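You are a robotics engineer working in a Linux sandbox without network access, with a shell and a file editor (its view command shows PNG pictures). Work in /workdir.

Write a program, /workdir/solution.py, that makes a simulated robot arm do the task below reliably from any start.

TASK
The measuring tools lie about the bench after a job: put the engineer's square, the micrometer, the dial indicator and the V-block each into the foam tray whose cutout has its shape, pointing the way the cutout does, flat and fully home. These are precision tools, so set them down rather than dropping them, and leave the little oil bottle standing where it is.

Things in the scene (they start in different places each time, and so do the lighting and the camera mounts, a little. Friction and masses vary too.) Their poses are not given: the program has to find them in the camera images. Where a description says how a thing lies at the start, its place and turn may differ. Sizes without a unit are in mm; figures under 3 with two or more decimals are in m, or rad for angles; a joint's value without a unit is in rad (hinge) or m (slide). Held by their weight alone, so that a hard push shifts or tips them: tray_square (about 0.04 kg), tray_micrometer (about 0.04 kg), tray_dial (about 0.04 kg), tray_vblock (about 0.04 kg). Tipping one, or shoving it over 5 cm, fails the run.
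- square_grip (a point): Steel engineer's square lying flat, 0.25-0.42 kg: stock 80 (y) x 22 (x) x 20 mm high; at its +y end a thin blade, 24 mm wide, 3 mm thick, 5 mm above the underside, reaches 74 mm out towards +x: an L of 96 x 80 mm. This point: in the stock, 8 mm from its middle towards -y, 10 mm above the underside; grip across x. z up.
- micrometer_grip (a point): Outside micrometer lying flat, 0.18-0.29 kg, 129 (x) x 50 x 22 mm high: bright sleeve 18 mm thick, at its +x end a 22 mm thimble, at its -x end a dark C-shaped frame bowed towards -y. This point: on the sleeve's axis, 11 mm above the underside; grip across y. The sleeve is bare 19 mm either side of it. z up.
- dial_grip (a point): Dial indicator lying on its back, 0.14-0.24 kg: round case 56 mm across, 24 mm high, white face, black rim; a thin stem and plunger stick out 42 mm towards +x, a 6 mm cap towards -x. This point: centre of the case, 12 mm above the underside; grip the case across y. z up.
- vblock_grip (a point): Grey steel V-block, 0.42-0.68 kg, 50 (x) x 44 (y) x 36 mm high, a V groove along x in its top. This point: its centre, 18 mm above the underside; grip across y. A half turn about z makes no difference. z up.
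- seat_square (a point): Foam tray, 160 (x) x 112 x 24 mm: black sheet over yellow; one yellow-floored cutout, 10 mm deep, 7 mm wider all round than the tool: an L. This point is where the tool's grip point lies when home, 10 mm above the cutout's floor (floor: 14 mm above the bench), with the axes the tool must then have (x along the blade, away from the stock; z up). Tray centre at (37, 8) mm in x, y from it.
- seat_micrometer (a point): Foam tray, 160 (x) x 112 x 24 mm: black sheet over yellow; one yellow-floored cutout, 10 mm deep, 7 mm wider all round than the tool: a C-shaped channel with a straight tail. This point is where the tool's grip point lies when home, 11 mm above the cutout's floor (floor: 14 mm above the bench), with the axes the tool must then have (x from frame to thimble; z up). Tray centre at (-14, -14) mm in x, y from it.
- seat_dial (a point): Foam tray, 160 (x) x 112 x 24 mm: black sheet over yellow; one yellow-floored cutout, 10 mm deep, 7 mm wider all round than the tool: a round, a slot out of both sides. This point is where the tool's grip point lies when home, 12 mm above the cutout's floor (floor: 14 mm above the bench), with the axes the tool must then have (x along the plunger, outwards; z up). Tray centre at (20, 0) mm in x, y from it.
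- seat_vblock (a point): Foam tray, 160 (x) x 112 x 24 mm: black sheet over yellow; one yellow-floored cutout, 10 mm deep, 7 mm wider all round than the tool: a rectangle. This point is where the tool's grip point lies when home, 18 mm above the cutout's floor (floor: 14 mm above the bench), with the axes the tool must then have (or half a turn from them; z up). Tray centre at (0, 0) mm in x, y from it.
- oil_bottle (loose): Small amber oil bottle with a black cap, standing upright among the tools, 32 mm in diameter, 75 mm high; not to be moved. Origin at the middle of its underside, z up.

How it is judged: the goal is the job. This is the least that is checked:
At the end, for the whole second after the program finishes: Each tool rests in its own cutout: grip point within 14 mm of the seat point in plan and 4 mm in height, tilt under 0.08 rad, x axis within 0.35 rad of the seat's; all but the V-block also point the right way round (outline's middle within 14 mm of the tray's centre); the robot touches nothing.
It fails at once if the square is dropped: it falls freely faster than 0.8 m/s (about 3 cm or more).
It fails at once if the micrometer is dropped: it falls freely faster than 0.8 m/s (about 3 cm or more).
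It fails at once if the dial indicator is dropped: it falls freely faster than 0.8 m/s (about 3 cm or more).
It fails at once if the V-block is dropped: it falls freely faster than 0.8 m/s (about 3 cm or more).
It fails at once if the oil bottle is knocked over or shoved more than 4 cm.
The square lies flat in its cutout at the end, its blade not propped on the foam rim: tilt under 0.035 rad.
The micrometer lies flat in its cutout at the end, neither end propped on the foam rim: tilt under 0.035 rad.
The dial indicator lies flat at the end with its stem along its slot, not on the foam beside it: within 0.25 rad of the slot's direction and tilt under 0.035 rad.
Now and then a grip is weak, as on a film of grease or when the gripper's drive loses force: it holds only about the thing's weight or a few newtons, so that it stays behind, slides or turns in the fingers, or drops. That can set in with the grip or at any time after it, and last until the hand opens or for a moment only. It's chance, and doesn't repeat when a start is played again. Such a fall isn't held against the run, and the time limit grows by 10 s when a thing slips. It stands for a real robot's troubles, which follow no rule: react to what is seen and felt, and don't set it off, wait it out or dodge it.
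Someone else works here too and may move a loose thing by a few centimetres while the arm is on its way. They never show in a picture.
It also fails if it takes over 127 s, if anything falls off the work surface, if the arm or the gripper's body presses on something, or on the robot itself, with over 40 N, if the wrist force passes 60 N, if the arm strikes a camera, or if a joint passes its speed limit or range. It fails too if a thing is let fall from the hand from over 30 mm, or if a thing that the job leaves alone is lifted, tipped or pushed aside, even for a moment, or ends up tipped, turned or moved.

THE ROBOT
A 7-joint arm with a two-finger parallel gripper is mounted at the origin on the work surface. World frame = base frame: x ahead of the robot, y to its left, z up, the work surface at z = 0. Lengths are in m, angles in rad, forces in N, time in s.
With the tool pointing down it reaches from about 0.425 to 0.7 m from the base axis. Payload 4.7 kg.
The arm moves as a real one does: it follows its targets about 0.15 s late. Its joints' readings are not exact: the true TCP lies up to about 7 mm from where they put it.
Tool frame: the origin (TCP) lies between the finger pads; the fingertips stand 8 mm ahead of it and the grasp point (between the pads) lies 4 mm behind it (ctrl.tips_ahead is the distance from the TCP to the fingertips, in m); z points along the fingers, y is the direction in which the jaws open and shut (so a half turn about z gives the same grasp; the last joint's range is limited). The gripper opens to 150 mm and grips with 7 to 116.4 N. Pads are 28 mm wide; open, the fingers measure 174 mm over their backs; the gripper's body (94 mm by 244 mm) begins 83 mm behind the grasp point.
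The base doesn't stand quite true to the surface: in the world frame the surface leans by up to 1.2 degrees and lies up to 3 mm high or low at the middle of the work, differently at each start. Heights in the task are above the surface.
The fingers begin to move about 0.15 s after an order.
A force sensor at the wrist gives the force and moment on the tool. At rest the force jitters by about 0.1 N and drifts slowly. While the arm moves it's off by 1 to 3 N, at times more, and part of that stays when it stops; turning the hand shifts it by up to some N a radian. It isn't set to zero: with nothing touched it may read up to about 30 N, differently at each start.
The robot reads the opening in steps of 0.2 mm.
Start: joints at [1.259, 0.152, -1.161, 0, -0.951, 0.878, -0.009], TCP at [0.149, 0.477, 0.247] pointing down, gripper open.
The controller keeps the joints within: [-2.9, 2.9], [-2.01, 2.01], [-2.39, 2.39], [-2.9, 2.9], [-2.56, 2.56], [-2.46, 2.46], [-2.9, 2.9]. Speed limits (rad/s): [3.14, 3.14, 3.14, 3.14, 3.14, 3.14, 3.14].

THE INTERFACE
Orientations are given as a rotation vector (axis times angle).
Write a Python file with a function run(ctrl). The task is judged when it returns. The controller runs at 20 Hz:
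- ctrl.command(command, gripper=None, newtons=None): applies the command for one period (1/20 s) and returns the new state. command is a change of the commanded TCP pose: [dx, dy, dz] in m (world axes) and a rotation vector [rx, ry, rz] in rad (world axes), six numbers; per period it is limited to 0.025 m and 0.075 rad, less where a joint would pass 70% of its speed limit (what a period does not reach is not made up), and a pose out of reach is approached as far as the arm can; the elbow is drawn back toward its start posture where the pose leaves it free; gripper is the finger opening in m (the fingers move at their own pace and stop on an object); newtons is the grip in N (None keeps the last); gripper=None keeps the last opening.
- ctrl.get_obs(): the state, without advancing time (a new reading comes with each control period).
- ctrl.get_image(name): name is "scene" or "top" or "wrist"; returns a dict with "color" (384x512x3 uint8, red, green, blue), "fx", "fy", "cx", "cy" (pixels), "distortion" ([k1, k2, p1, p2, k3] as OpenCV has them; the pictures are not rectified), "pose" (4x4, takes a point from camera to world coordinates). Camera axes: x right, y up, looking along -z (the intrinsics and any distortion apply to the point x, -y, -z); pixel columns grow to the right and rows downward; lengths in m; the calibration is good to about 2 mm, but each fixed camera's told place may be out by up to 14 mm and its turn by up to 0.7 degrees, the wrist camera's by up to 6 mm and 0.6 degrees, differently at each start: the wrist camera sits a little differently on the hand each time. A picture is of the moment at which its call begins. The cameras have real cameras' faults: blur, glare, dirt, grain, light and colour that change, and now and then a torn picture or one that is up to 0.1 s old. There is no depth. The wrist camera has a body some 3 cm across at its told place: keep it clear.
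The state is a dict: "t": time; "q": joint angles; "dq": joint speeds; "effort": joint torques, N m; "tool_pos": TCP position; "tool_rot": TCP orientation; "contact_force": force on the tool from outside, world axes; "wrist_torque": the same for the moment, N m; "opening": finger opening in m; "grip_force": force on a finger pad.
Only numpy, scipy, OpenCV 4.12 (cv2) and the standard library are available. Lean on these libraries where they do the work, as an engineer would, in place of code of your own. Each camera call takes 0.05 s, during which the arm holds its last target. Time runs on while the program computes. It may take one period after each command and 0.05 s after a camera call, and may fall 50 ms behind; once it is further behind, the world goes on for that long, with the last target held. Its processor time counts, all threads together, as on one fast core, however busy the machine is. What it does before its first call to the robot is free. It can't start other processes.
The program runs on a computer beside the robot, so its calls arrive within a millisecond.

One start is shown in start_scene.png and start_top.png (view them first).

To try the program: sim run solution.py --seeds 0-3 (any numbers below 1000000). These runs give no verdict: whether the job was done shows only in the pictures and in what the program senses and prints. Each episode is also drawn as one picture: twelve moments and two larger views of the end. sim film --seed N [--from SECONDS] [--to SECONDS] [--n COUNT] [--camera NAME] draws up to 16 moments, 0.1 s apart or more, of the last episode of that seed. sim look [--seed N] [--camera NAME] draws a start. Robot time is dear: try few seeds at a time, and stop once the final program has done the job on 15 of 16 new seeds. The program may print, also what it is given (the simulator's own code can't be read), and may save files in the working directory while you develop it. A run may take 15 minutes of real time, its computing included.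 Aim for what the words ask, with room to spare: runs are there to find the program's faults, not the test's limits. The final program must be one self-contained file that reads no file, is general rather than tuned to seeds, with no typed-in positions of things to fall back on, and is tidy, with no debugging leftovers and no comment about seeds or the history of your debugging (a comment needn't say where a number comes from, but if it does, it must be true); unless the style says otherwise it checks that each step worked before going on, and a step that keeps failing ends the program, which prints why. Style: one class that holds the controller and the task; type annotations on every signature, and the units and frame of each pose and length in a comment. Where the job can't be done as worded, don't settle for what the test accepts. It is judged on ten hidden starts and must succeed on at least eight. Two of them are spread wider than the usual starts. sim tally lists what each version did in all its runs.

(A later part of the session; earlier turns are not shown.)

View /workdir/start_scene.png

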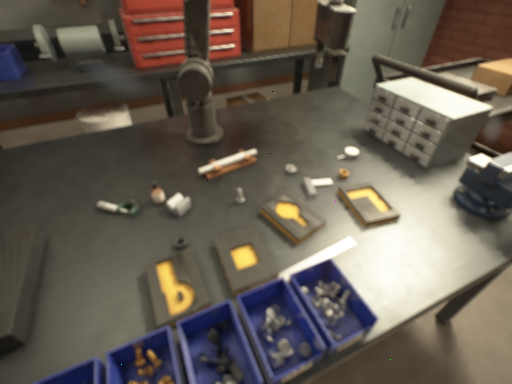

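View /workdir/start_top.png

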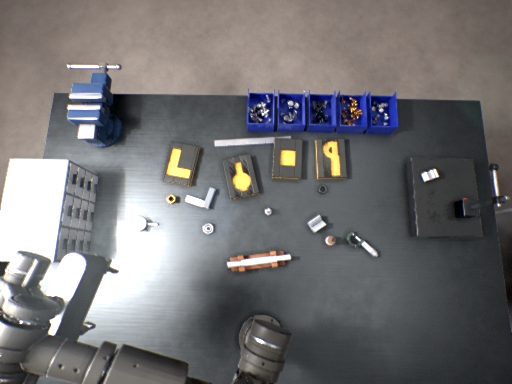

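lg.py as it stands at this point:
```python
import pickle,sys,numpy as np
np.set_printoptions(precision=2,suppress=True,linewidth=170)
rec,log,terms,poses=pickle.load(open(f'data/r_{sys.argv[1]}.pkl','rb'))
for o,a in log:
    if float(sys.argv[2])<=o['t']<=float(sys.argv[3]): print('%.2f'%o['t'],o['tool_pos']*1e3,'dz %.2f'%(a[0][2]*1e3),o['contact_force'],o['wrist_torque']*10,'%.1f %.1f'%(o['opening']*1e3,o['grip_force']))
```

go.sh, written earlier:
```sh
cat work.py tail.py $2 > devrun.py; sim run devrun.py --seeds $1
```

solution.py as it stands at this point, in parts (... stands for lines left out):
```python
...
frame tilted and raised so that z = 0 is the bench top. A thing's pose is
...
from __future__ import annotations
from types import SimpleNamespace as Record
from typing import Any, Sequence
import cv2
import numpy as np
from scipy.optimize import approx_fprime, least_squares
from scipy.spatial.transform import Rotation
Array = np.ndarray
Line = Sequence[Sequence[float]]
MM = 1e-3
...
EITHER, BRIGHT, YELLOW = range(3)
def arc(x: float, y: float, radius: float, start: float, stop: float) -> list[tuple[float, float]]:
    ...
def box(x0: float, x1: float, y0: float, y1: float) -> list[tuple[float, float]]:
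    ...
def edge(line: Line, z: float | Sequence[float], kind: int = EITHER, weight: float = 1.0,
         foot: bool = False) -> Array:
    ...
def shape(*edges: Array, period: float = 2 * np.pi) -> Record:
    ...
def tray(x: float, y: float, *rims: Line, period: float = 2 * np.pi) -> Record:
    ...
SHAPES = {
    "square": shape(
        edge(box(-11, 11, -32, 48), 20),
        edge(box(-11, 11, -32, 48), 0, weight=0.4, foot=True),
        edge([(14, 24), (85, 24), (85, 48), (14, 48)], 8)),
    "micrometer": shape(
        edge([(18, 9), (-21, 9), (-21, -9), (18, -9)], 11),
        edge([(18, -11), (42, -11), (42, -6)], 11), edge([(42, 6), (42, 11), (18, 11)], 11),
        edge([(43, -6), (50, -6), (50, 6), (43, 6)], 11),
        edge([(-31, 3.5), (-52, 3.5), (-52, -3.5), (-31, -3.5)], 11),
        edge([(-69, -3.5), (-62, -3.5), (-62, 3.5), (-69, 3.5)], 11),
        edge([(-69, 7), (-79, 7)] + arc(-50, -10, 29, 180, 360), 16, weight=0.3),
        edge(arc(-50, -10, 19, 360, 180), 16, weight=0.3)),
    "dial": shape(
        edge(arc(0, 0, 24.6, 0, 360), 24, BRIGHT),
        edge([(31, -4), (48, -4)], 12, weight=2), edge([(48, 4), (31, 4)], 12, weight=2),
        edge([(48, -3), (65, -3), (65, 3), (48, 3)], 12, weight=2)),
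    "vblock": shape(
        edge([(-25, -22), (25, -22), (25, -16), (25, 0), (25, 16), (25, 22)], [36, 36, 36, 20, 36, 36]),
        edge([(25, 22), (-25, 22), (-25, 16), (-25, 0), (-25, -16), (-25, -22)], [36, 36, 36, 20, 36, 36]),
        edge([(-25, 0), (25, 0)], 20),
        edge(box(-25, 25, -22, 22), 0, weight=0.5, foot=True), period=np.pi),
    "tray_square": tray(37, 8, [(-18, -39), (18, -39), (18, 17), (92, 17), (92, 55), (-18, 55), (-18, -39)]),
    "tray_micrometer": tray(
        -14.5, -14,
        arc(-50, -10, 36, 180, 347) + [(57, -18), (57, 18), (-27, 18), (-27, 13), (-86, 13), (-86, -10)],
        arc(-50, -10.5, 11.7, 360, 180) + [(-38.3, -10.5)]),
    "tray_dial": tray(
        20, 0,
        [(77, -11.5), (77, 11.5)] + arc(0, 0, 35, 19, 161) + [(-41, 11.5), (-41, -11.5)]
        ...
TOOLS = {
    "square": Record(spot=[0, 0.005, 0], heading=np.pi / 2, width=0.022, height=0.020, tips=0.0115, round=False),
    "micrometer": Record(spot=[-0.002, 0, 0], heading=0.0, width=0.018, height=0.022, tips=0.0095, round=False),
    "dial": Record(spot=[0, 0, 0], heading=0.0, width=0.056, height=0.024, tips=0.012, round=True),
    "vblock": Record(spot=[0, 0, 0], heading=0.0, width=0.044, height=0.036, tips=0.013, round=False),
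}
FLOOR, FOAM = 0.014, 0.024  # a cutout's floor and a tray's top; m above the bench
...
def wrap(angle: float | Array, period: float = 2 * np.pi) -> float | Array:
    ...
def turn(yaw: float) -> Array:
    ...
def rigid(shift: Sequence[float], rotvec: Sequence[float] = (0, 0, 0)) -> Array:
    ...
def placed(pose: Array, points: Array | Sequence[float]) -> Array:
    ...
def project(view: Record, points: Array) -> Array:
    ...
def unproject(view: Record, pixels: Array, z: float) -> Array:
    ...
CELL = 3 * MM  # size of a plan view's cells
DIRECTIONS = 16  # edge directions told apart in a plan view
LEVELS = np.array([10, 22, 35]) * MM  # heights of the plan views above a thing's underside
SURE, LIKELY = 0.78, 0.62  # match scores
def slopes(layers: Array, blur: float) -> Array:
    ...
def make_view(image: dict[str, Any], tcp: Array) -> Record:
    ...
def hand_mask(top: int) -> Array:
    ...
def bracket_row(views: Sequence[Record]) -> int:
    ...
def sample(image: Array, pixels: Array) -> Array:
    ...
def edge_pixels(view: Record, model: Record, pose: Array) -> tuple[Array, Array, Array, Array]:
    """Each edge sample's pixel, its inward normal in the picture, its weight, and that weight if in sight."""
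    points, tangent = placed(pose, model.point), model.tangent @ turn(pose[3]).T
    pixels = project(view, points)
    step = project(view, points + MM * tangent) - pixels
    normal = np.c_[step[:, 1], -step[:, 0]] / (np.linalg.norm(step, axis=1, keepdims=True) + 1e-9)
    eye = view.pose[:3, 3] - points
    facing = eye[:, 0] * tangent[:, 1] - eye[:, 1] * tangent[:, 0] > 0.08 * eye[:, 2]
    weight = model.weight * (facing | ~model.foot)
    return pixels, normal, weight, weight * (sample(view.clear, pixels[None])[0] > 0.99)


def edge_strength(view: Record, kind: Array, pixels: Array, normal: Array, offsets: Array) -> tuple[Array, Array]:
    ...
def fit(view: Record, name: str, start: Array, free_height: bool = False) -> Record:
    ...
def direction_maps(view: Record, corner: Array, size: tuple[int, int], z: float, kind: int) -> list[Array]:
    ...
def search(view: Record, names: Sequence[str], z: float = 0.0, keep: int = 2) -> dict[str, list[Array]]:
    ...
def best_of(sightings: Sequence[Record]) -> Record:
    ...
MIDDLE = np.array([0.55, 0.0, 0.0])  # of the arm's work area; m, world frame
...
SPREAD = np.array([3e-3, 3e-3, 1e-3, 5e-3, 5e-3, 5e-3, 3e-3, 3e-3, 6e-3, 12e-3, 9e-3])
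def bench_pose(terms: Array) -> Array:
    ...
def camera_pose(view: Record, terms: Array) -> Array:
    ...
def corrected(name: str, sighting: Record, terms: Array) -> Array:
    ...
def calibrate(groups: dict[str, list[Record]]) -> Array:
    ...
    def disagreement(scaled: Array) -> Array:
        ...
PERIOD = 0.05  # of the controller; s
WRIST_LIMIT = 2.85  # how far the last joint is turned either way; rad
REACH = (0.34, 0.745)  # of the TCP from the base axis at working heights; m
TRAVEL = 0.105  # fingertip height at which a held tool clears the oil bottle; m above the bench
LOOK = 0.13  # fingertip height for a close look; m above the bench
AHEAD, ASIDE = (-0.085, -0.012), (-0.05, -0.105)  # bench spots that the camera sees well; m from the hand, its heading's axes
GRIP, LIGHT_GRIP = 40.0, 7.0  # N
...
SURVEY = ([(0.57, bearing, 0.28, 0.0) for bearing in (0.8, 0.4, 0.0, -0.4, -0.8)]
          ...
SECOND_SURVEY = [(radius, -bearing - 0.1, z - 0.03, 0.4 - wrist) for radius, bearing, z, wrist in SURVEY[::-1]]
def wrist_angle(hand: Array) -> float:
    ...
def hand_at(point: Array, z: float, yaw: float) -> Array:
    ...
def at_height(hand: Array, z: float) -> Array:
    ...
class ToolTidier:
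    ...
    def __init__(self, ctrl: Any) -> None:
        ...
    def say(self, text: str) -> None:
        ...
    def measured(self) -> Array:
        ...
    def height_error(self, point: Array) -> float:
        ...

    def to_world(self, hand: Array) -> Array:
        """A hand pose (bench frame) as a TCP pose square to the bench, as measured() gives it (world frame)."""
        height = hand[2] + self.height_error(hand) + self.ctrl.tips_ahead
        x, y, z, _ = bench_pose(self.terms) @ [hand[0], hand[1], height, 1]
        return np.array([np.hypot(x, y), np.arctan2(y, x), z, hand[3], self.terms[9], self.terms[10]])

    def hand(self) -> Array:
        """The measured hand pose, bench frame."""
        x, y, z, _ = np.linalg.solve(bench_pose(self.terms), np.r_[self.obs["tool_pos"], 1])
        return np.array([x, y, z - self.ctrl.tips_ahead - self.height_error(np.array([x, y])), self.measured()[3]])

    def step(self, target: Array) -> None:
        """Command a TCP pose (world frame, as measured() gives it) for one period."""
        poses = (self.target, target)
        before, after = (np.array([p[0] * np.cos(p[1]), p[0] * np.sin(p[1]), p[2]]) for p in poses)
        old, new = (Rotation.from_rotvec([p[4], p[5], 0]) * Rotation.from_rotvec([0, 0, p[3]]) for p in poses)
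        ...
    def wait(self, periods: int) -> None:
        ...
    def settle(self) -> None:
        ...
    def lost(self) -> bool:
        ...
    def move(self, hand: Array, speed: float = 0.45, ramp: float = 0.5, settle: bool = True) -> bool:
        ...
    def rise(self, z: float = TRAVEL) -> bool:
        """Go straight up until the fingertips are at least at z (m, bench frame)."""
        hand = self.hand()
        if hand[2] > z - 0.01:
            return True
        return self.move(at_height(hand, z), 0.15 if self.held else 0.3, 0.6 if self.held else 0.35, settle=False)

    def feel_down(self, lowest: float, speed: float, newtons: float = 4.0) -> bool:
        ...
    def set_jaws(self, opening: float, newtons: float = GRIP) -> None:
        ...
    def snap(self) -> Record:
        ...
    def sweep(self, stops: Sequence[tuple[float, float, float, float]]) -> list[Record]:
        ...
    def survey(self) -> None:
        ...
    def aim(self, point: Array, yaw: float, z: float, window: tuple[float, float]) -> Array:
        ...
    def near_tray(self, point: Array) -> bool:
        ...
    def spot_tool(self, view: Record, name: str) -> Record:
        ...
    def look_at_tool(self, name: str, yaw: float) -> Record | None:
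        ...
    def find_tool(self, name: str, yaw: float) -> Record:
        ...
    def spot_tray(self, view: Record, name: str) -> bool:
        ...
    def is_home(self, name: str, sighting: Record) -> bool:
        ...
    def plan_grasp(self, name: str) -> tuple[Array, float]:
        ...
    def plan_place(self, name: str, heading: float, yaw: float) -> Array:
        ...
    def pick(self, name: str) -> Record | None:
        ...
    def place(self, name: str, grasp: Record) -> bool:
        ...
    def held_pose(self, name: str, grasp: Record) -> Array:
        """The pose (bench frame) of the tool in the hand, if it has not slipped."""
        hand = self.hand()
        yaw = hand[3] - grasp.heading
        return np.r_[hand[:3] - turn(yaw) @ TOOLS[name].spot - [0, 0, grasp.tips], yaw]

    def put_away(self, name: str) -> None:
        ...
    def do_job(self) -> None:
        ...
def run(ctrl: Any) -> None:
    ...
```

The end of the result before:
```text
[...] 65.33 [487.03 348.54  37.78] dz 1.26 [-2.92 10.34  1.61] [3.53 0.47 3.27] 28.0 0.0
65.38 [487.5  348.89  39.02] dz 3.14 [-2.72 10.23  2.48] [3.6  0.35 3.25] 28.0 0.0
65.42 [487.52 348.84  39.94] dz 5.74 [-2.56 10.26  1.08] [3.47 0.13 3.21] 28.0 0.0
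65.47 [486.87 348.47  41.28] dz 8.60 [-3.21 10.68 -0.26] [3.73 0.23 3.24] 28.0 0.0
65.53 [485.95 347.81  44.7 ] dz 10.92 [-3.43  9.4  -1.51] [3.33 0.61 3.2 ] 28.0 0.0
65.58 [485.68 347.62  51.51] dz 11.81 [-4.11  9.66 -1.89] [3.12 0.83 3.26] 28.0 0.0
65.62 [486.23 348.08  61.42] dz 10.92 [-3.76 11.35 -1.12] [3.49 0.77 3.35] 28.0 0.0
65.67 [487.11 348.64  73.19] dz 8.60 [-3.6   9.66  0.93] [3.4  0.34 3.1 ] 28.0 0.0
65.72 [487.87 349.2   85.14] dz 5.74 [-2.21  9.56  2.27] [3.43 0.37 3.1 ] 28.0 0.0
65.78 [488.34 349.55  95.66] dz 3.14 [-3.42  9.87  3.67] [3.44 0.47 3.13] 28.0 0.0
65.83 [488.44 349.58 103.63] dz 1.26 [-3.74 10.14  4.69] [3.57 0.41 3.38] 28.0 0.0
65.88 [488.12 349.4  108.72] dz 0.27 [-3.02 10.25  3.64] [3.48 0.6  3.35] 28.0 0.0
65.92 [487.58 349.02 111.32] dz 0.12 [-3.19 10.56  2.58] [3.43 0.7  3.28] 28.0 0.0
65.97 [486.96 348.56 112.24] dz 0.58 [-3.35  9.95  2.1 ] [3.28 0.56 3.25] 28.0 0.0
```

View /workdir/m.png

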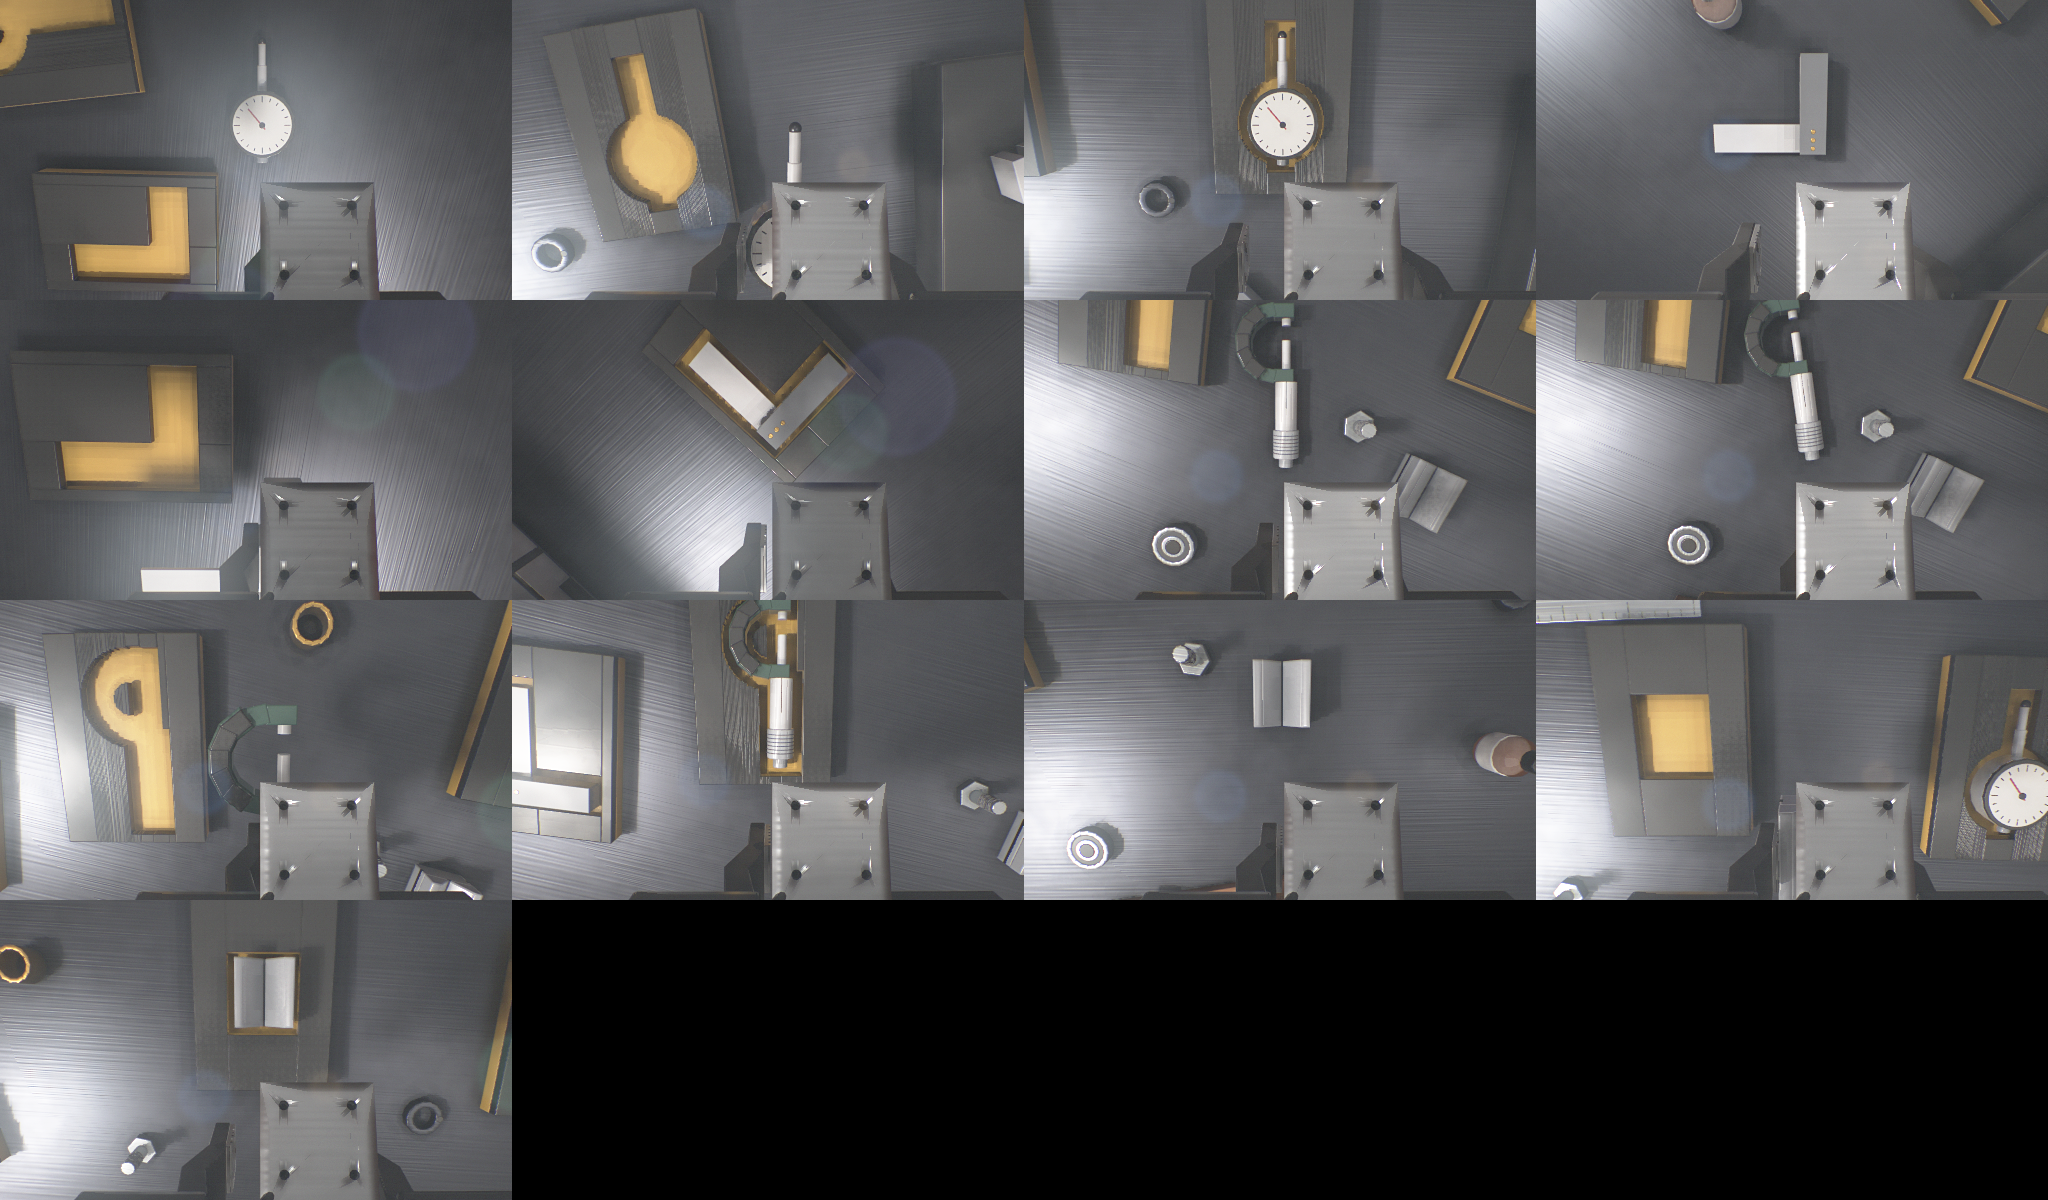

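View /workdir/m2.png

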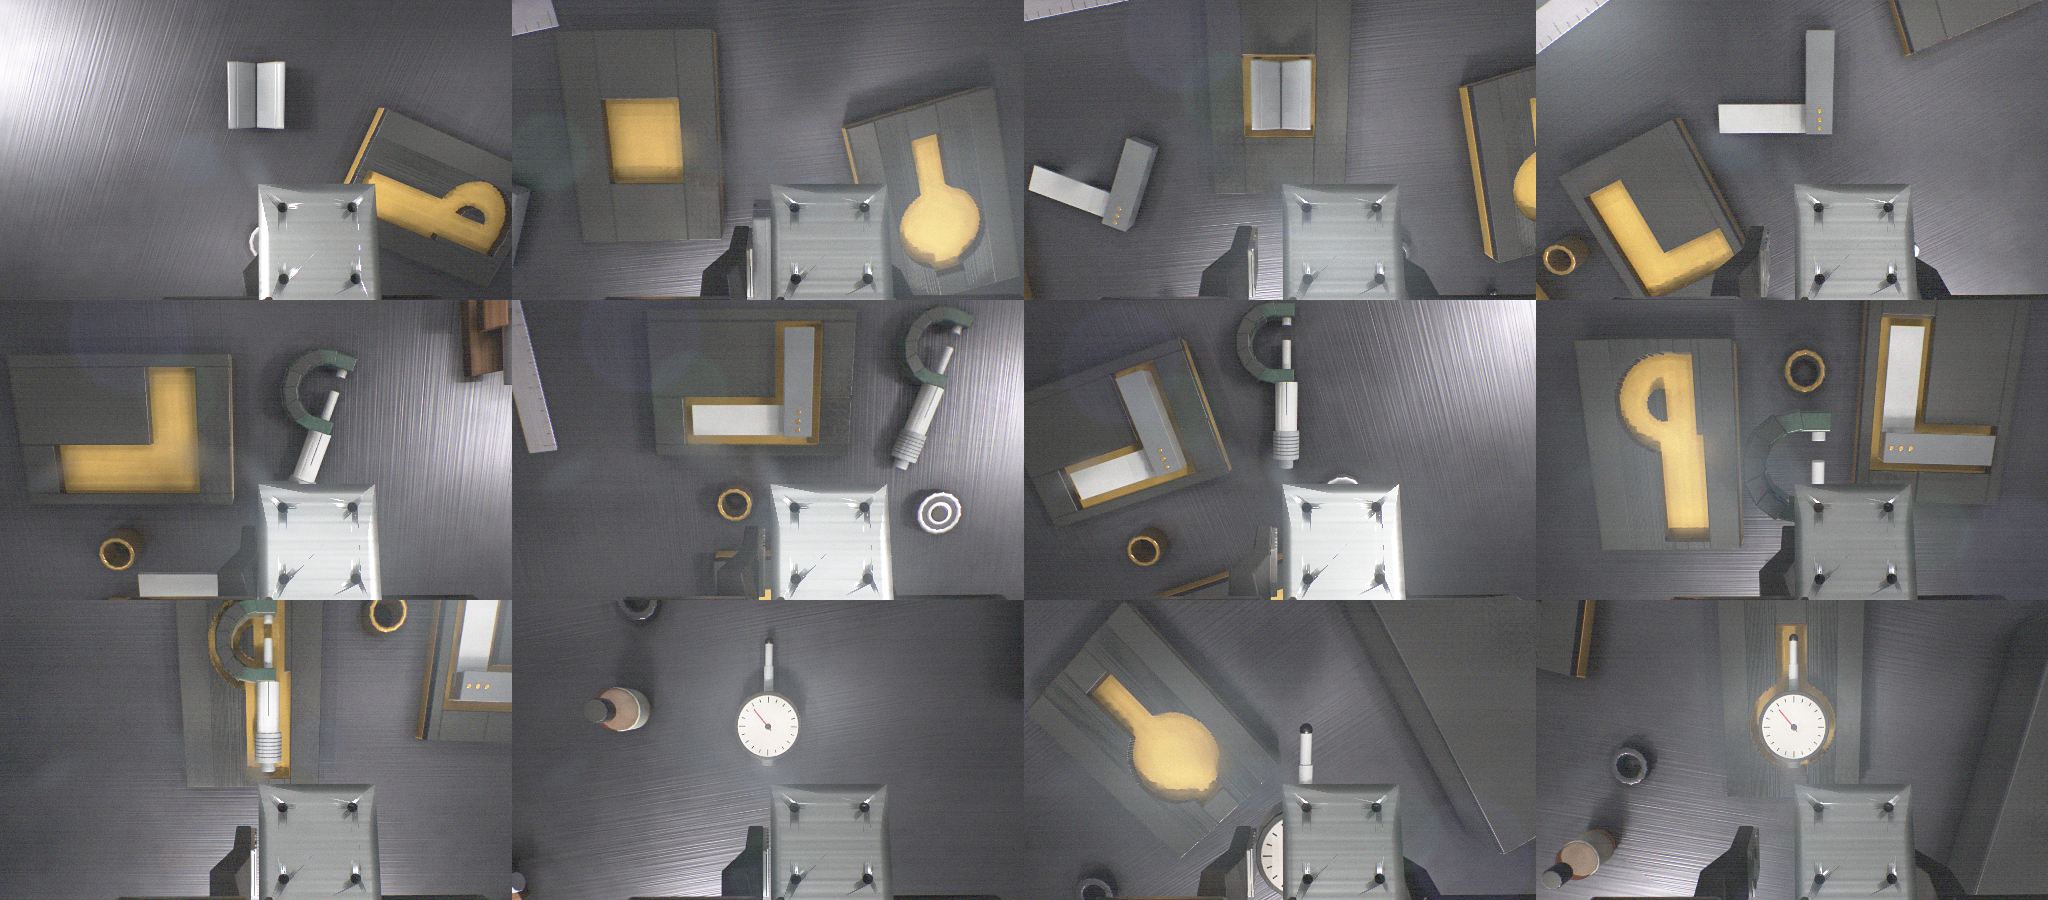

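```bash
cd /workdir; cp work.py work0.py; python3 - <<'E'
s=open('work.py').read()
def rep(a,b):
    global s
    assert s.count(a)==1,(a,s.count(a)); s=s.replace(a,b)
rep('''    facing = eye[:, 0] * tangent[:, 1] - eye[:, 1] * tangent[:, 0] > 0.08 * eye[:, 2]
    weight = model.weight * (facing | ~model.foot)
''','''    outside = (eye[:, 0] * tangent[:, 1] - eye[:, 1] * tangent[:, 0]) / eye[:, 2]
    weight = model.weight * ((outside > 0.08) | ~model.foot)
    # A cutout's wall looks black or yellow with the light, so the rim above a wall in sight counts for less.
    weight *= np.where(model.kind == YELLOW, np.interp(-outside, [0.05, 0.25], [1, 0.2]), 1)
''')
rep('''    def hand(self) -> Array:
        """The measured hand pose, bench frame."""
        x, y, z, _ = np.linalg.solve(bench_pose(self.terms), np.r_[self.obs["tool_pos"], 1])
        return np.array([x, y, z - self.ctrl.tips_ahead - self.height_error(np.array([x, y])), self.measured()[3]])
''','''    def to_bench(self, tcp: Array) -> Array:
        """The inverse of to_world."""
        radius, bearing, z, yaw = tcp[:4]
        point = np.linalg.solve(bench_pose(self.terms), [radius * np.cos(bearing), radius * np.sin(bearing), z, 1])
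        return np.array([*point[:2], point[2] - self.ctrl.tips_ahead - self.height_error(point), yaw])

    def hand(self) -> Array:
        """The measured hand pose, bench frame."""
        return self.to_bench(self.measured())
''')
rep('''        hand = self.hand()
        return self.move(at_height(hand, hand[2] + 0.01)''','''        hand = self.to_bench(self.target)
        return self.move(at_height(hand, hand[2] + 0.01)''')
rep('''        hand = self.hand()
        if hand[2] > TRAVEL''','''        hand = self.to_bench(self.target)
        if hand[2] > TRAVEL''')
open('work.py','w').write(s)
E
cat > ev.py <<'E'
import pickle,sys,glob,importlib,numpy as np,cv2
np.set_printoptions(precision=2,suppress=True,linewidth=170)
W=importlib.import_module(sys.argv[1])
T={n:[] for n in W.SHAPES};F={n:[] for n in W.SHAPES};E=[]
for f in sorted(glob.glob('data/r_*.pkl')):
    rec,log,terms,poses=pickle.load(open(f,'rb'))
    V=[W.make_view(*r) for r in rec[:11]];m=W.hand_mask(W.bracket_row(V))
    S={n:[] for n in W.SHAPES}
    for v in V:
        v.pose=W.camera_pose(v,terms);v.clear=m
        for n,st in W.search(v,list(W.SHAPES)).items(): S[n]+=[W.fit(v,n,p) for p in st]
    for n in S:
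        b=W.best_of(S[n]);same=lambda s:np.linalg.norm(s.pose[:2]-b.pose[:2])<.03 and abs(W.wrap(s.pose[3]-b.pose[3],W.SHAPES[n].period))<.2
        k=W.SHAPES[n].enough
        T[n].append(b.merit*k);F[n].append(max(s.merit*k for s in S[n] if not same(s)))
        if n[:4]=='tray':
            assert np.linalg.norm(b.pose[:2]-poses[n][:2])<.015
            P=np.array([s.pose[:2] for s in S[n] if same(s) and s.score>.55 and s.seen>.7]);E+=list(np.linalg.norm(P-np.median(P,0),axis=1)*1e3)
for n in T:print('%16s true'%n,np.sort(T[n])[:8],'false',np.sort(F[n])[::-1][:6])
print(len(E),np.sqrt(np.mean(np.square(E))),np.percentile(E,[50,90,100]))
E
python3 ev.py work0 & python3 ev.py work > o.txt; wait; cat o.txt; python3 lg.py 322179 24.8 27.6
```

```text
          square true [0.82 0.83 0.91 0.92 0.93 0.94 0.95 0.96] false [0.73 0.72 0.62 0.59 0.59 0.59]
      micrometer true [0.84 0.84 0.86 0.87 0.87 0.88 0.9  0.9 ] false [0.66 0.6  0.6  0.59 0.58 0.57]
            dial true [0.94 0.95 0.95 0.95 0.96 0.96 0.96 0.97] false [0.7  0.64 0.62 0.61 0.61 0.57]
          vblock true [0.92 0.95 0.96 0.96 0.96 0.96 0.96 0.97] false [0.6  0.57 0.57 0.56 0.55 0.51]
     tray_square true [0.83 0.84 0.85 0.87 0.89 0.9  0.92 0.92] false [0.59 0.54 0.52 0.51 0.5  0.48]
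 tray_micrometer true [0.84 0.85 0.88 0.9  0.9  0.91 0.92 0.92] false [0.52 0.5  0.5  0.45 0.43 0.42]
       tray_dial true [0.82 0.83 0.87 0.88 0.89 0.89 0.9  0.9 ] false [0.7  0.67 0.66 0.56 0.55 0.55]
     tray_vblock true [0.84 0.87 0.88 0.88 0.89 0.9  0.91 0.93] false [0.61 0.55 0.5  0.47 0.47 0.47]
106 0.9974558458760766 [0.39 1.45 5.59]
          square true [0.82 0.83 0.91 0.92 0.93 0.94 0.95 0.96] false [0.73 0.72 0.62 0.59 0.59 0.59]
      micrometer true [0.84 0.84 0.86 0.87 0.87 0.88 0.9  0.9 ] false [0.66 0.6  0.6  0.59 0.58 0.57]
            dial true [0.94 0.95 0.95 0.95 0.96 0.96 0.96 0.97] false [0.7  0.64 0.62 0.61 0.61 0.57]
          vblock true [0.92 0.95 0.96 0.96 0.96 0.96 0.96 0.97] false [0.6  0.57 0.57 0.56 0.55 0.51]
     tray_square true [0.85 0.85 0.86 0.88 0.88 0.89 0.91 0.91] false [0.74 0.73 0.68 0.67 0.6  0.6 ]
 tray_micrometer true [0.83 0.86 0.88 0.89 0.89 0.9  0.91 0.92] false [0.59 0.55 0.53 0.53 0.49 0.48]
       tray_dial true [0.8  0.82 0.85 0.88 0.88 0.89 0.89 0.9 ] false [0.68 0.66 0.65 0.57 0.57 0.56]
     tray_vblock true [0.83 0.83 0.83 0.86 0.87 0.89 0.9  0.92] false [0.68 0.67 0.66 0.63 0.62 0.6 ]
115 2.182654501488837 [ 0.32  1.17 17.93]
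24.81 [362.11 285.95   9.92] dz -1.00 [ 2.09 -9.37  3.71] [-2.81 -0.33 -0.85] 54.1 0.0
24.86 [362.31 286.09   9.66] dz -1.00 [  0.21 -10.53  22.63] [-4.11 -4.24 -1.07] 54.1 12.3
24.91 [362.33 286.11   9.72] dz 4.72 [ 1.65 -9.63 11.77] [-3.35 -1.19 -1.01] 54.1 4.1
24.96 [362.32 286.11   9.76] dz 0.00 [ 2.05 -9.56 10.2 ] [-2.95 -0.89 -0.83] 54.1 2.4
25.01 [362.32 286.11   9.75] dz 0.00 [ 1.5  -9.49 13.34] [-3.27 -1.51 -0.9 ] 54.1 5.0
25.06 [362.33 286.11   9.73] dz 0.68 [  0.45 -10.01  18.08] [-3.28 -2.79 -0.97] 54.1 8.3
25.11 [362.33 286.11   9.71] dz 1.37 [  0.54 -10.53  21.06] [-3.23 -3.86 -0.92] 54.1 10.3
25.16 [362.32 286.11   9.7 ] dz 1.37 [  0.35 -10.32  21.47] [-3.21 -4.34 -1.02] 54.1 10.7
25.21 [362.32 286.11   9.71] dz 1.37 [ 0.87 -9.91 18.51] [-2.9  -3.9  -0.95] 54.1 9.0
25.26 [362.32 286.11   9.74] dz 1.37 [ 1.7  -9.45 11.75] [-2.97 -2.61 -1.03] 54.1 4.8
25.31 [362.32 286.11   9.76] dz 1.37 [ 2.14 -9.15  6.76] [-2.82 -1.79 -0.84] 54.1 2.2
25.36 [362.23 286.05   9.78] dz 1.37 [ 4.43 -7.63  3.04] [-0.13 -4.62 -0.82] 54.1 0.8
25.41 [360.45 284.74   9.99] dz 1.37 [ 3.17 -9.34  1.02] [-2.25 -1.05 -0.86] 54.1 0.0
25.46 [357.95 282.86  11.1 ] dz 1.37 [ 1.97 -9.8  -0.23] [-2.65 -0.27 -0.92] 54.1 0.0
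25.51 [356.87 282.06  13.31] dz 0.68 [ 1.62 -8.87  1.7 ] [-2.39 -0.05 -0.93] 54.1 0.0
25.56 [357.68 282.7   15.86] dz 0.00 [ 1.68 -9.62  1.24] [-2.61 -0.34 -0.84] 54.1 0.0
25.61 [359.39 283.95  18.11] dz 0.00 [ 2.55 -9.84  1.98] [-2.54 -0.87 -0.91] 54.1 0.0
25.66 [360.86 285.11  19.64] dz 0.00 [ 2.2  -9.56  2.17] [-2.12 -0.72 -0.86] 54.1 0.0
25.71 [361.95 285.9   20.49] dz 0.00 [ 2.6  -8.93  1.59] [-2.3  -0.83 -0.88] 54.1 0.0
25.76 [362.42 286.34  21.04] dz 0.00 [ 2.62 -9.64  1.29] [-2.88 -1.27 -0.89] 54.1 0.0
25.81 [362.15 286.56  21.42] dz 0.00 [ 1.61 -8.63  1.07] [-2.24 -0.34 -0.92] 54.1 0.0
25.86 [361.96 286.45  21.62] dz 0.00 [ 1.8  -9.02  0.97] [-2.6  -0.45 -0.79] 54.1 0.0
25.91 [361.92 286.44  21.79] dz 0.00 [ 2.05 -9.12  0.89] [-2.5  -0.46 -0.84] 54.1 0.0
25.96 [361.97 286.47  21.96] dz 0.00 [ 1.84 -9.1   1.02] [-2.5  -0.49 -0.88] 54.1 0.0
26.01 [362.01 286.5   22.1 ] dz 0.00 [ 2.09 -9.03  0.76] [-2.44 -0.54 -0.88] 54.1 0.0
26.06 [362.01 286.52  22.19] dz 0.00 [ 1.83 -9.18  0.97] [-2.49 -0.46 -0.88] 54.1 0.0
26.11 [362.02 286.5   22.26] dz 0.00 [ 2.24 -9.11  0.89] [-2.52 -0.48 -0.92] 54.1 0.0
26.16 [362.   286.51  22.3 ] dz 0.00 [ 1.8  -9.12  1.04] [-2.3  -0.42 -0.91] 54.1 0.0
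26.21 [362.01 286.48  22.34] dz 0.00 [ 1.89 -8.97  0.93] [-2.52 -0.54 -0.85] 49.1 0.0
26.26 [361.26 286.    22.37] dz 0.00 [ 1.83 -9.32 -0.19] [-2.91 -1.12 -0.83] 43.9 40.0
26.31 [361.26 285.99  22.38] dz 0.00 [ 1.68 -8.81  0.88] [-1.99 -0.73 -0.86] 43.9 40.0
26.36 [361.27 285.99  22.38] dz 0.96 [ 1.34 -8.66  1.68] [-1.56  0.32 -0.8 ] 43.9 40.0
26.41 [361.27 285.99  22.38] dz 0.96 [ 1.25 -8.54  0.84] [-1.51  0.15 -0.75] 43.9 40.0
26.46 [361.26 285.99  22.39] dz 0.96 [ 2.12 -8.53 -3.08] [-1.83 -0.78 -0.85] 43.9 40.0
26.51 [361.21 285.89  22.45] dz 0.96 [ 2.21 -8.89 -5.6 ] [-2.36 -1.07 -0.87] 43.9 40.0
26.56 [360.86 285.67  23.19] dz 0.96 [ 2.09 -9.01 -5.43] [-2.48 -0.19 -0.82] 43.9 40.0
26.61 [360.78 285.59  24.42] dz 0.96 [ 1.83 -9.03 -3.88] [-2.71 -0.27 -0.82] 43.9 40.0
26.66 [361.02 285.78  25.66] dz 0.96 [ 2.68 -9.72 -3.71] [-2.61 -0.68 -0.81] 43.9 40.0
26.71 [361.31 286.01  26.88] dz 0.96 [ 1.98 -8.76 -4.57] [-2.32 -0.76 -0.8 ] 43.9 40.0
26.76 [361.46 286.11  28.05] dz 0.96 [ 2.05 -8.68 -4.86] [-2.48 -0.79 -0.8 ] 43.9 40.0
26.81 [361.45 286.13  29.12] dz 0.96 [ 1.61 -8.35 -4.63] [-2.3  -0.6  -0.78] 43.9 40.0
26.86 [361.41 286.08  30.14] dz 0.16 [ 2.17 -8.78 -4.49] [-2.56 -0.59 -0.86] 43.9 40.0
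26.91 [361.42 286.12  31.07] dz 0.73 [ 2.17 -8.81 -4.17] [-2.53 -0.41 -0.82] 43.9 40.0
26.96 [361.52 286.18  31.78] dz 1.81 [ 2.29 -9.34 -4.6 ] [-2.39 -0.75 -0.88] 43.9 40.0
27.01 [361.42 286.11  32.49] dz 3.30 [ 2.51 -8.89 -5.02] [-2.29 -0.86 -0.88] 43.9 40.0
27.06 [361.08 285.86  33.72] dz 4.94 [ 2.35 -9.14 -5.57] [-2.46 -0.61 -0.83] 43.9 40.0
27.11 [360.72 285.6   36.03] dz 6.43 [ 1.74 -9.45 -5.73] [-2.77 -0.42 -0.91] 43.9 40.0
27.16 [360.56 285.51  39.82] dz 7.51 [ 1.59 -9.42 -6.36] [-2.57 -0.18 -0.86] 43.9 40.0
27.21 [360.68 285.6   45.18] dz 8.08 [ 2.88 -9.91 -6.16] [-2.87 -0.37 -0.9 ] 43.9 40.0
27.26 [360.97 285.86  51.89] dz 8.24 [ 2.93 -9.36 -5.42] [-2.6  -0.44 -0.92] 43.9 40.0
27.31 [361.32 286.14  59.51] dz 8.24 [ 2.65 -9.01 -5.74] [-2.41 -0.7  -0.86] 43.9 40.0
27.36 [361.57 286.36  67.58] dz 8.08 [ 1.54 -9.15 -5.17] [-2.42 -0.68 -0.87] 43.9 40.0
27.41 [361.68 286.47  75.77] dz 7.51 [ 2.53 -9.36 -4.39] [-2.42 -0.58 -0.9 ] 43.9 40.0
27.46 [361.68 286.48  83.83] dz 6.43 [ 2.19 -9.27 -4.66] [-2.59 -0.4  -0.84] 43.9 40.0
27.51 [361.67 286.5   91.53] dz 4.94 [ 1.53 -8.49 -3.92] [-2.49 -0.33 -0.89] 43.9 40.0
27.56 [361.73 286.55  98.5 ] dz 3.30 [ 2.53 -8.63 -3.4 ] [-2.61 -0.61 -0.88] 43.9 40.0
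```

```bash
cd /workdir; python3 - <<'E'
s=open('work.py').read()
def rep(a,b):
    global s
    assert s.count(a)==1,(a,s.count(a)); s=s.replace(a,b)
rep('''    outside = (eye[:, 0] * tangent[:, 1] - eye[:, 1] * tangent[:, 0]) / eye[:, 2]
    weight = model.weight * ((outside > 0.08) | ~model.foot)
    # A cutout's wall looks black or yellow with the light, so the rim above a wall in sight counts for less.
    weight *= np.where(model.kind == YELLOW, np.interp(-outside, [0.05, 0.25], [1, 0.2]), 1)
''','''    facing = eye[:, 0] * tangent[:, 1] - eye[:, 1] * tangent[:, 0] > 0.08 * eye[:, 2]
    weight = model.weight * (facing | ~model.foot)
''')
rep("enough=0.64","enough=0.66");rep("8), enough=0.72","8), enough=0.76");rep("enough=0.65","enough=0.69")
rep("SURE, GOOD, DOUBTFUL = 1.15, 1.0, 0.8","SURE, GOOD, DOUBTFUL = 1.17, 1.0, 0.78")
rep('''        if not (self.move(at_height(hand, top), 0.2, 0.5) and self.feel_down(-0.015, 0.02)):
''','''        if not (self.move(at_height(hand, top), 0.2, 0.5)
                and (self.feel_down(margin - 2 * MM, 0.02) or self.feel_down(-0.015, 0.01))):
''')
rep("ground + MM)), 0.03, 0.15)","ground + MM)), 0.015, 0.1)")
open('work.py','w').write(s)
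E
cat > injA.py <<'E'

_sd=ToolTidier.set_down; _done=set(); _rng=np.random.default_rng()
def _set_down(self,g):
    if g.name not in _done:
        _done.add(g.name); k='tray_'+g.name; a=_rng.uniform(0,6.28); d=_rng.uniform(.010,.028)
        off=np.array([d*np.cos(a),d*np.sin(a),0,_rng.uniform(-.2,.2)]); print('INJECT misplace',off)
        self.poses[k]=self.poses[k]+off
        r=_sd(self,g); self.poses[k]=self.poses[k]-off; return r
    return _sd(self,g)
ToolTidier.set_down=_set_down
E
cat > injB.py <<'E'

_st=ToolTidier.step; _done=set(); _n={}; _rng=np.random.default_rng()
def _step(self,t):
    g=self.grasp
    if g is not None and g.name not in _done and self.hand()[2]>.095:
        _n[g.name]=_n.get(g.name,int(_rng.integers(8,50)))-1
        if _n[g.name]<=0:
            _done.add(g.name); print('INJECT drop',g.name,self.hand()); self.opening=g.width+.004; _st(self,t); self.wait(2); self.opening=0.0; return
    _st(self,t)
ToolTidier.step=_step
E
bash go.sh 10 injA.py;  bash go.sh 11 injB.py
```

```text
seed 10: stopped at 147.01 s: out of time (147.01 s, 1.18 s of it while the program computed)
  peaks (forces smoothed over 0.04 s; joint_speed as a share of its limit): {'wrist_N': 24.69, 'joint_speed': 0.57}
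  printed:
    key 103615
      19.0 s  found square (0.94), micrometer (0.89), dial (0.96), vblock (0.83), tray_square (0.79), tray_micrometer (0.91), tray_dial (0.91), tray_vblock (0.84)
      21.3 s  vblock: seen at [ 0.3997  0.3802 -0.003   2.8824], match 0.97 over 1.00
      25.6 s  vblock: touch at 1.3, raised False, grip [0. 0. 0.] 0.00, off [ 1.4 -0.4 -0.1]
      27.1 s  vblock: tips 12.9, opening 43.9, grip 40
      32.8 s  tray_vblock: off by [ 1.1 -2.5 -0.  -2. ], match 0.83 over 0.98
    INJECT misplace [ 0.00103932 -0.0264434   0.         -0.13331197]
      36.0 s  vblock: contact 10.5, off [ 0.8 -0.6 -0.2], opening 43.9
      36.0 s  vblock: touched down early, easing the grip to let it settle
      40.9 s  vblock: seen at [ 0.5555 -0.3347  0.0191  3.0219], match 0.77 over 1.00
      40.9 s  tray_vblock: off by [-0.7 -0.2 -0.  -2.6], match 0.54 over 0.96
      40.9 s  vblock: not home, up to 6.7 mm off its seat
      44.7 s  vblock: touch at 24.2, raised True, grip [0. 0. 0.] 0.00, off [ 1.1 -0.4 -1.1]
      48.8 s  vblock: tips 14.7, opening 48.0, grip 38
      48.8 s  vblock: the jaws stopped at 48 mm, so the grip is wrong
      51.1 s  vblock: seen at [ 0.5563 -0.3339  0.0188  3.0216], match 0.79 over 1.00
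      51.1 s  tray_vblock: off by [    0.     -2.3     0.  -3143.6], match 0.50 over 0.93
      51.1 s  vblock: not home, up to 6.8 mm off its seat
      54.9 s  vblock: touch at 24.2, raised True, grip [0. 0. 0.] 0.00, off [ 0.7 -0.4  0.8]
      60.6 s  vblock: tips 13.3, opening 43.9, grip 40
      63.3 s  tray_vblock: off by [ 0.6 -4.1 -0.  -1.2], match 0.81 over 0.98
      66.6 s  vblock: contact 0.7, off [ 0.8 -0.7 -0.1], opening 43.9
      69.6 s  vblock: seen at [ 0.5513 -0.3362  0.0139  3.0286], match 0.98 over 1.00
      69.6 s  tray_vblock: off by [-0.7  0.6 -0.  -0. ], match 0.85 over 0.93
      69.6 s  vblock: home, up to 2.9 mm off its seat
      69.6 s  hand-frame miss [-1.2  2.2]
      72.2 s  micrometer: seen at [ 0.358  -0.3075  0.001  -1.1154], match 0.86 over 1.00
      75.3 s  micrometer: touch at 0.4, raised False, grip [-0.002  0.     0.   ] 0.00, off [ 0.4 -0.8 -1.6]
      76.6 s  micrometer: tips 9.3, opening 16.9, grip 40
      80.8 s  tray_micrometer: off by [-0.3  0.1 -0.   0.4], match 0.85 over 0.98
    INJECT misplace [-0.01023428  0.0080104   0.          0.1344058 ]
      83.4 s  micrometer: contact 8.9, off [0.8 0.  3.6], opening 16.9
      83.4 s  micrometer: touched down early, easing the grip to let it settle
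      87.5 s  micrometer: seen at [0.4143 0.2092 0.0143 3.5149], match 0.79 over 1.00
      87.5 s  tray_micrometer: off by [ 0.2  2.3 -0.  -7.8], match 0.62 over 0.83
      87.5 s  micrometer: not home, up to 20.9 mm off its seat
      90.5 s  micrometer: touch at 24.2, raised True, grip [-0.002  0.     0.   ] 0.00, off [ 0.4 -0.3  1.4]
      91.1 s  micrometer: tips 10.2, opening 17.3, grip 44
      93.9 s  tray_micrometer: off by [-4.8 -4.2 -0.  15. ], match 0.87 over 0.97
      97.2 s  micrometer: contact 0.0, off [ 0.3 -0.2 -1.4], opening 17.3
     100.0 s  micrometer: seen at [0.4209 0.2    0.0185 3.4468], match 0.88 over 0.99
     100.0 s  tray_micrometer: off by [ 1.9 -3.5 -0.   8.7], match 0.77 over 0.87
     100.0 s  micrometer: home, up to 7.0 mm off its seat
     100.0 s  hand-frame miss [-1.1 -3.1]
     102.1 s  dial: seen at [ 0.4195  0.0644 -0.0019 -1.3831], match 0.95 over 1.00
     105.3 s  dial: touch at 0.7, raised False, grip [0. 0. 0.] 3.14, off [ 0.5 -0.2  0.1]
     106.7 s  dial: tips 11.7, opening 55.1, grip 40
     107.3 s  dial: the grip is weak
     110.2 s  dial: seen at [ 0.4158  0.0637 -0.0016 -1.3712], match 0.95 over 1.00
     113.5 s  dial: touch at 0.4, raised False, grip [0. 0. 0.] 3.14, off [ 0.6 -0.5  0.5]
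     114.9 s  dial: tips 11.7, opening 55.1, grip 40
     118.8 s  tray_dial: off by [ 1.3 -0.8 -0.  -0.7], match 0.85 over 0.99
    INJECT misplace [-0.02376277 -0.00984429  0.          0.05494596]
     121.6 s  dial: contact 9.9, off [ 1.  -0.2 -0.3], opening 55.1
     121.6 s  dial: touched down early, easing the grip to let it settle
     125.8 s  dial: seen at [0.5127 0.0551 0.0222 0.124 ], match 0.94 over 1.00
     125.8 s  tray_dial: off by [-2.2 -2.7 -0.  10.8], match 0.65 over 0.89
     125.8 s  dial: not home, up to 26.7 mm off its seat
     129.1 s  dial: touch at 23.8, raised True, grip [0. 0. 0.] 3.14, off [ 0.5 -0.7  0.1]
     133.6 s  dial: tips 12.4, opening 55.3, grip 40
     136.6 s  tray_dial: off by [ 1.1 -0.1 -0.   0.2], match 0.86 over 0.99
     140.1 s  dial: contact -2.7, off [ 0.9 -0.2 -0.9], opening 55.3
     142.8 s  dial: seen at [0.5372 0.0631 0.0123 0.0699], match 0.95 over 1.00
     142.8 s  tray_dial: off by [ 0.2 -4.2 -0.  16.1], match 0.90 over 0.94
     142.8 s  dial: home, up to 1.3 mm off its seat
     142.8 s  hand-frame miss [-0.8 -0.7]
     144.4 s  square: seen at [ 0.4988 -0.0704 -0.0014 -2.1991], match 0.97 over 1.00
seed 10 drawn, picture: /workdir/pics/film_22_10.png
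1 run
seed 11: stopped at 127.01 s: out of time (127.01 s, 2.29 s of it while the program computed)
  peaks (forces smoothed over 0.04 s; joint_speed as a share of its limit): {'wrist_N': 21.86, 'joint_speed': 0.58}
  printed:
    key 862379
      17.1 s  found square (0.90), micrometer (0.90), dial (0.93), vblock (0.84), tray_square (0.90), tray_micrometer (0.82), tray_dial (0.88), tray_vblock (0.87)
      18.8 s  vblock: seen at [ 0.462   0.234  -0.0015  1.6531], match 0.97 over 1.00
      23.3 s  vblock: touch at 0.8, raised False, grip [0. 0. 0.] 3.14, off [0.1 0.2 0.1]
      24.8 s  vblock: tips 12.3, opening 43.9, grip 40
    INJECT drop vblock [ 0.58441251 -0.08965139  0.10649266  3.68980438]
      28.9 s  vblock: slipped from the fingers
      30.2 s  vblock: seen at [ 0.6124 -0.2298  0.04    2.945 ], match 0.66 over 0.93
      31.3 s  vblock: seen at [ 0.5911 -0.109  -0.0017 -0.2316], match 0.69 over 1.00
      33.0 s  vblock: seen at [ 0.5909 -0.112   0.0052  2.9012], match 0.71 over 1.00
      34.6 s  vblock: seen at [ 0.5895 -0.1095 -0.0048 -0.2223], match 0.72 over 1.00
      35.8 s  vblock: seen at [ 0.5908 -0.1123  0.0064  2.9031], match 0.69 over 1.00
      39.6 s  vblock: touch at 23.8, raised True, grip [0. 0. 0.] 0.00, off [ 0.1 -0.5  2.4]
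      41.9 s  vblock: tips 10.0, opening 36.8, grip 42
      41.9 s  vblock: the jaws stopped at 37 mm, so the grip is wrong
      44.3 s  vblock: seen at [ 0.591  -0.1134  0.0064  2.999 ], match 0.69 over 1.00
      45.5 s  vblock: seen at [ 0.591  -0.1135  0.0065  2.9995], match 0.71 over 1.00
      47.0 s  vblock: seen at [ 0.591  -0.1134  0.0064  3.0003], match 0.69 over 1.00
      48.4 s  vblock: seen at [ 0.5911 -0.1136  0.0072  2.9955], match 0.84 over 1.00
      49.9 s  vblock: seen at [ 0.591  -0.1135  0.0068  3.0009], match 0.69 over 1.00
      54.9 s  vblock: touch at 0.0, raised False, grip [0. 0. 0.] 4.71, off [0.4 0.5 0.6]
      56.4 s  vblock: tips 15.3, opening 49.9, grip 40
      59.2 s  tray_vblock: off by [   7.4  -12.8   -0.  3044.8], match 0.68 over 0.99
      63.3 s  vblock: contact -0.1, off [ 0.2  0.3 -0.2], opening 49.9
      66.3 s  vblock: seen at [ 0.6183 -0.2299  0.0241 -3.3392], match 0.91 over 1.00
      66.3 s  tray_vblock: off by [ 2.2  0.3 -0.   2.1], match 0.74 over 1.00
      66.3 s  vblock: home, up to 3.4 mm off its seat
      66.3 s  hand-frame miss [0.9 3.3]
      68.1 s  micrometer: seen at [ 0.4    -0.2092  0.002   2.1086], match 0.88 over 1.00
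      71.6 s  micrometer: touch at -0.4, raised False, grip [-0.002  0.     0.   ] 0.00, off [ 0.2  0.2 -0.3]
      72.8 s  micrometer: tips 12.0, opening 15.5, grip 38
    INJECT drop micrometer [0.5091389  0.24449077 0.10867605 3.08392587]
      77.8 s  micrometer: slipped from the fingers
      79.1 s  micrometer: seen at [0.4729 0.2958 0.0091 3.6744], match 0.71 over 0.82
      83.9 s  micrometer: touch at -0.1, raised True, grip [-0.002  0.     0.   ] 0.00, off [ 0.   1.2 -1.6]
      85.5 s  micrometer: tips 12.2, opening 17.3, grip 40
      88.4 s  tray_micrometer: off by [  -6.2   33.4   -0.  -154.3], match 0.85 over 1.00
      91.6 s  micrometer: contact 11.2, off [ 0.5  0.2 -4.6], opening 17.3
      91.6 s  micrometer: touched down early, easing the grip to let it settle
      96.0 s  micrometer: seen at [0.5329 0.3911 0.025  2.9409], match 0.69 over 1.00
      96.0 s  tray_micrometer: off by [ 0.3  1.  -0.  -1.4], match 0.77 over 0.89
      96.0 s  micrometer: home, up to 3.7 mm off its seat
      98.8 s  dial: seen at [ 0.441   0.1057 -0.0015  1.731 ], match 0.96 over 1.00
     102.6 s  dial: touch at 0.3, raised False, grip [0. 0. 0.] 3.14, off [ 0.2  0.5 -0.2]
     104.0 s  dial: tips 14.4, opening 55.0, grip 40
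    INJECT drop dial [0.44986139 0.10394508 0.10978346 4.70837666]
     106.9 s  dial: slipped from the fingers
     108.0 s  dial: seen at [ 0.5188  0.0892 -0.0016  1.7539], match 0.96 over 1.00
     111.9 s  dial: touch at 24.0, raised True, grip [0. 0. 0.] 3.14, off [ 0.2  0.5 -1.1]
     112.8 s  dial: tips 10.0, opening 0.5, grip 7
     112.8 s  dial: the jaws stopped at 1 mm, so the grip is wrong
     115.2 s  dial: seen at [ 0.5427  0.0927 -0.0017  1.7602], match 0.97 over 1.00
     118.5 s  dial: touch at 23.9, raised True, grip [0. 0. 0.] 3.14, off [ 0.2  0.5 -0.8]
     119.5 s  dial: tips 10.0, opening 0.5, grip 7
     119.5 s  dial: the jaws stopped at 1 mm, so the grip is wrong
     121.9 s  dial: seen at [ 0.5671  0.0974 -0.0016  1.7668], match 0.96 over 1.00
     125.3 s  dial: touch at 23.9, raised True, grip [0. 0. 0.] 3.14, off [ 0.3  0.3 -0.8]
     126.2 s  dial: tips 10.0, opening 0.5, grip 7
     126.2 s  dial: the jaws stopped at 1 mm, so the grip is wrong
seed 11 drawn, picture: /workdir/pics/film_23_11.png
1 run
```

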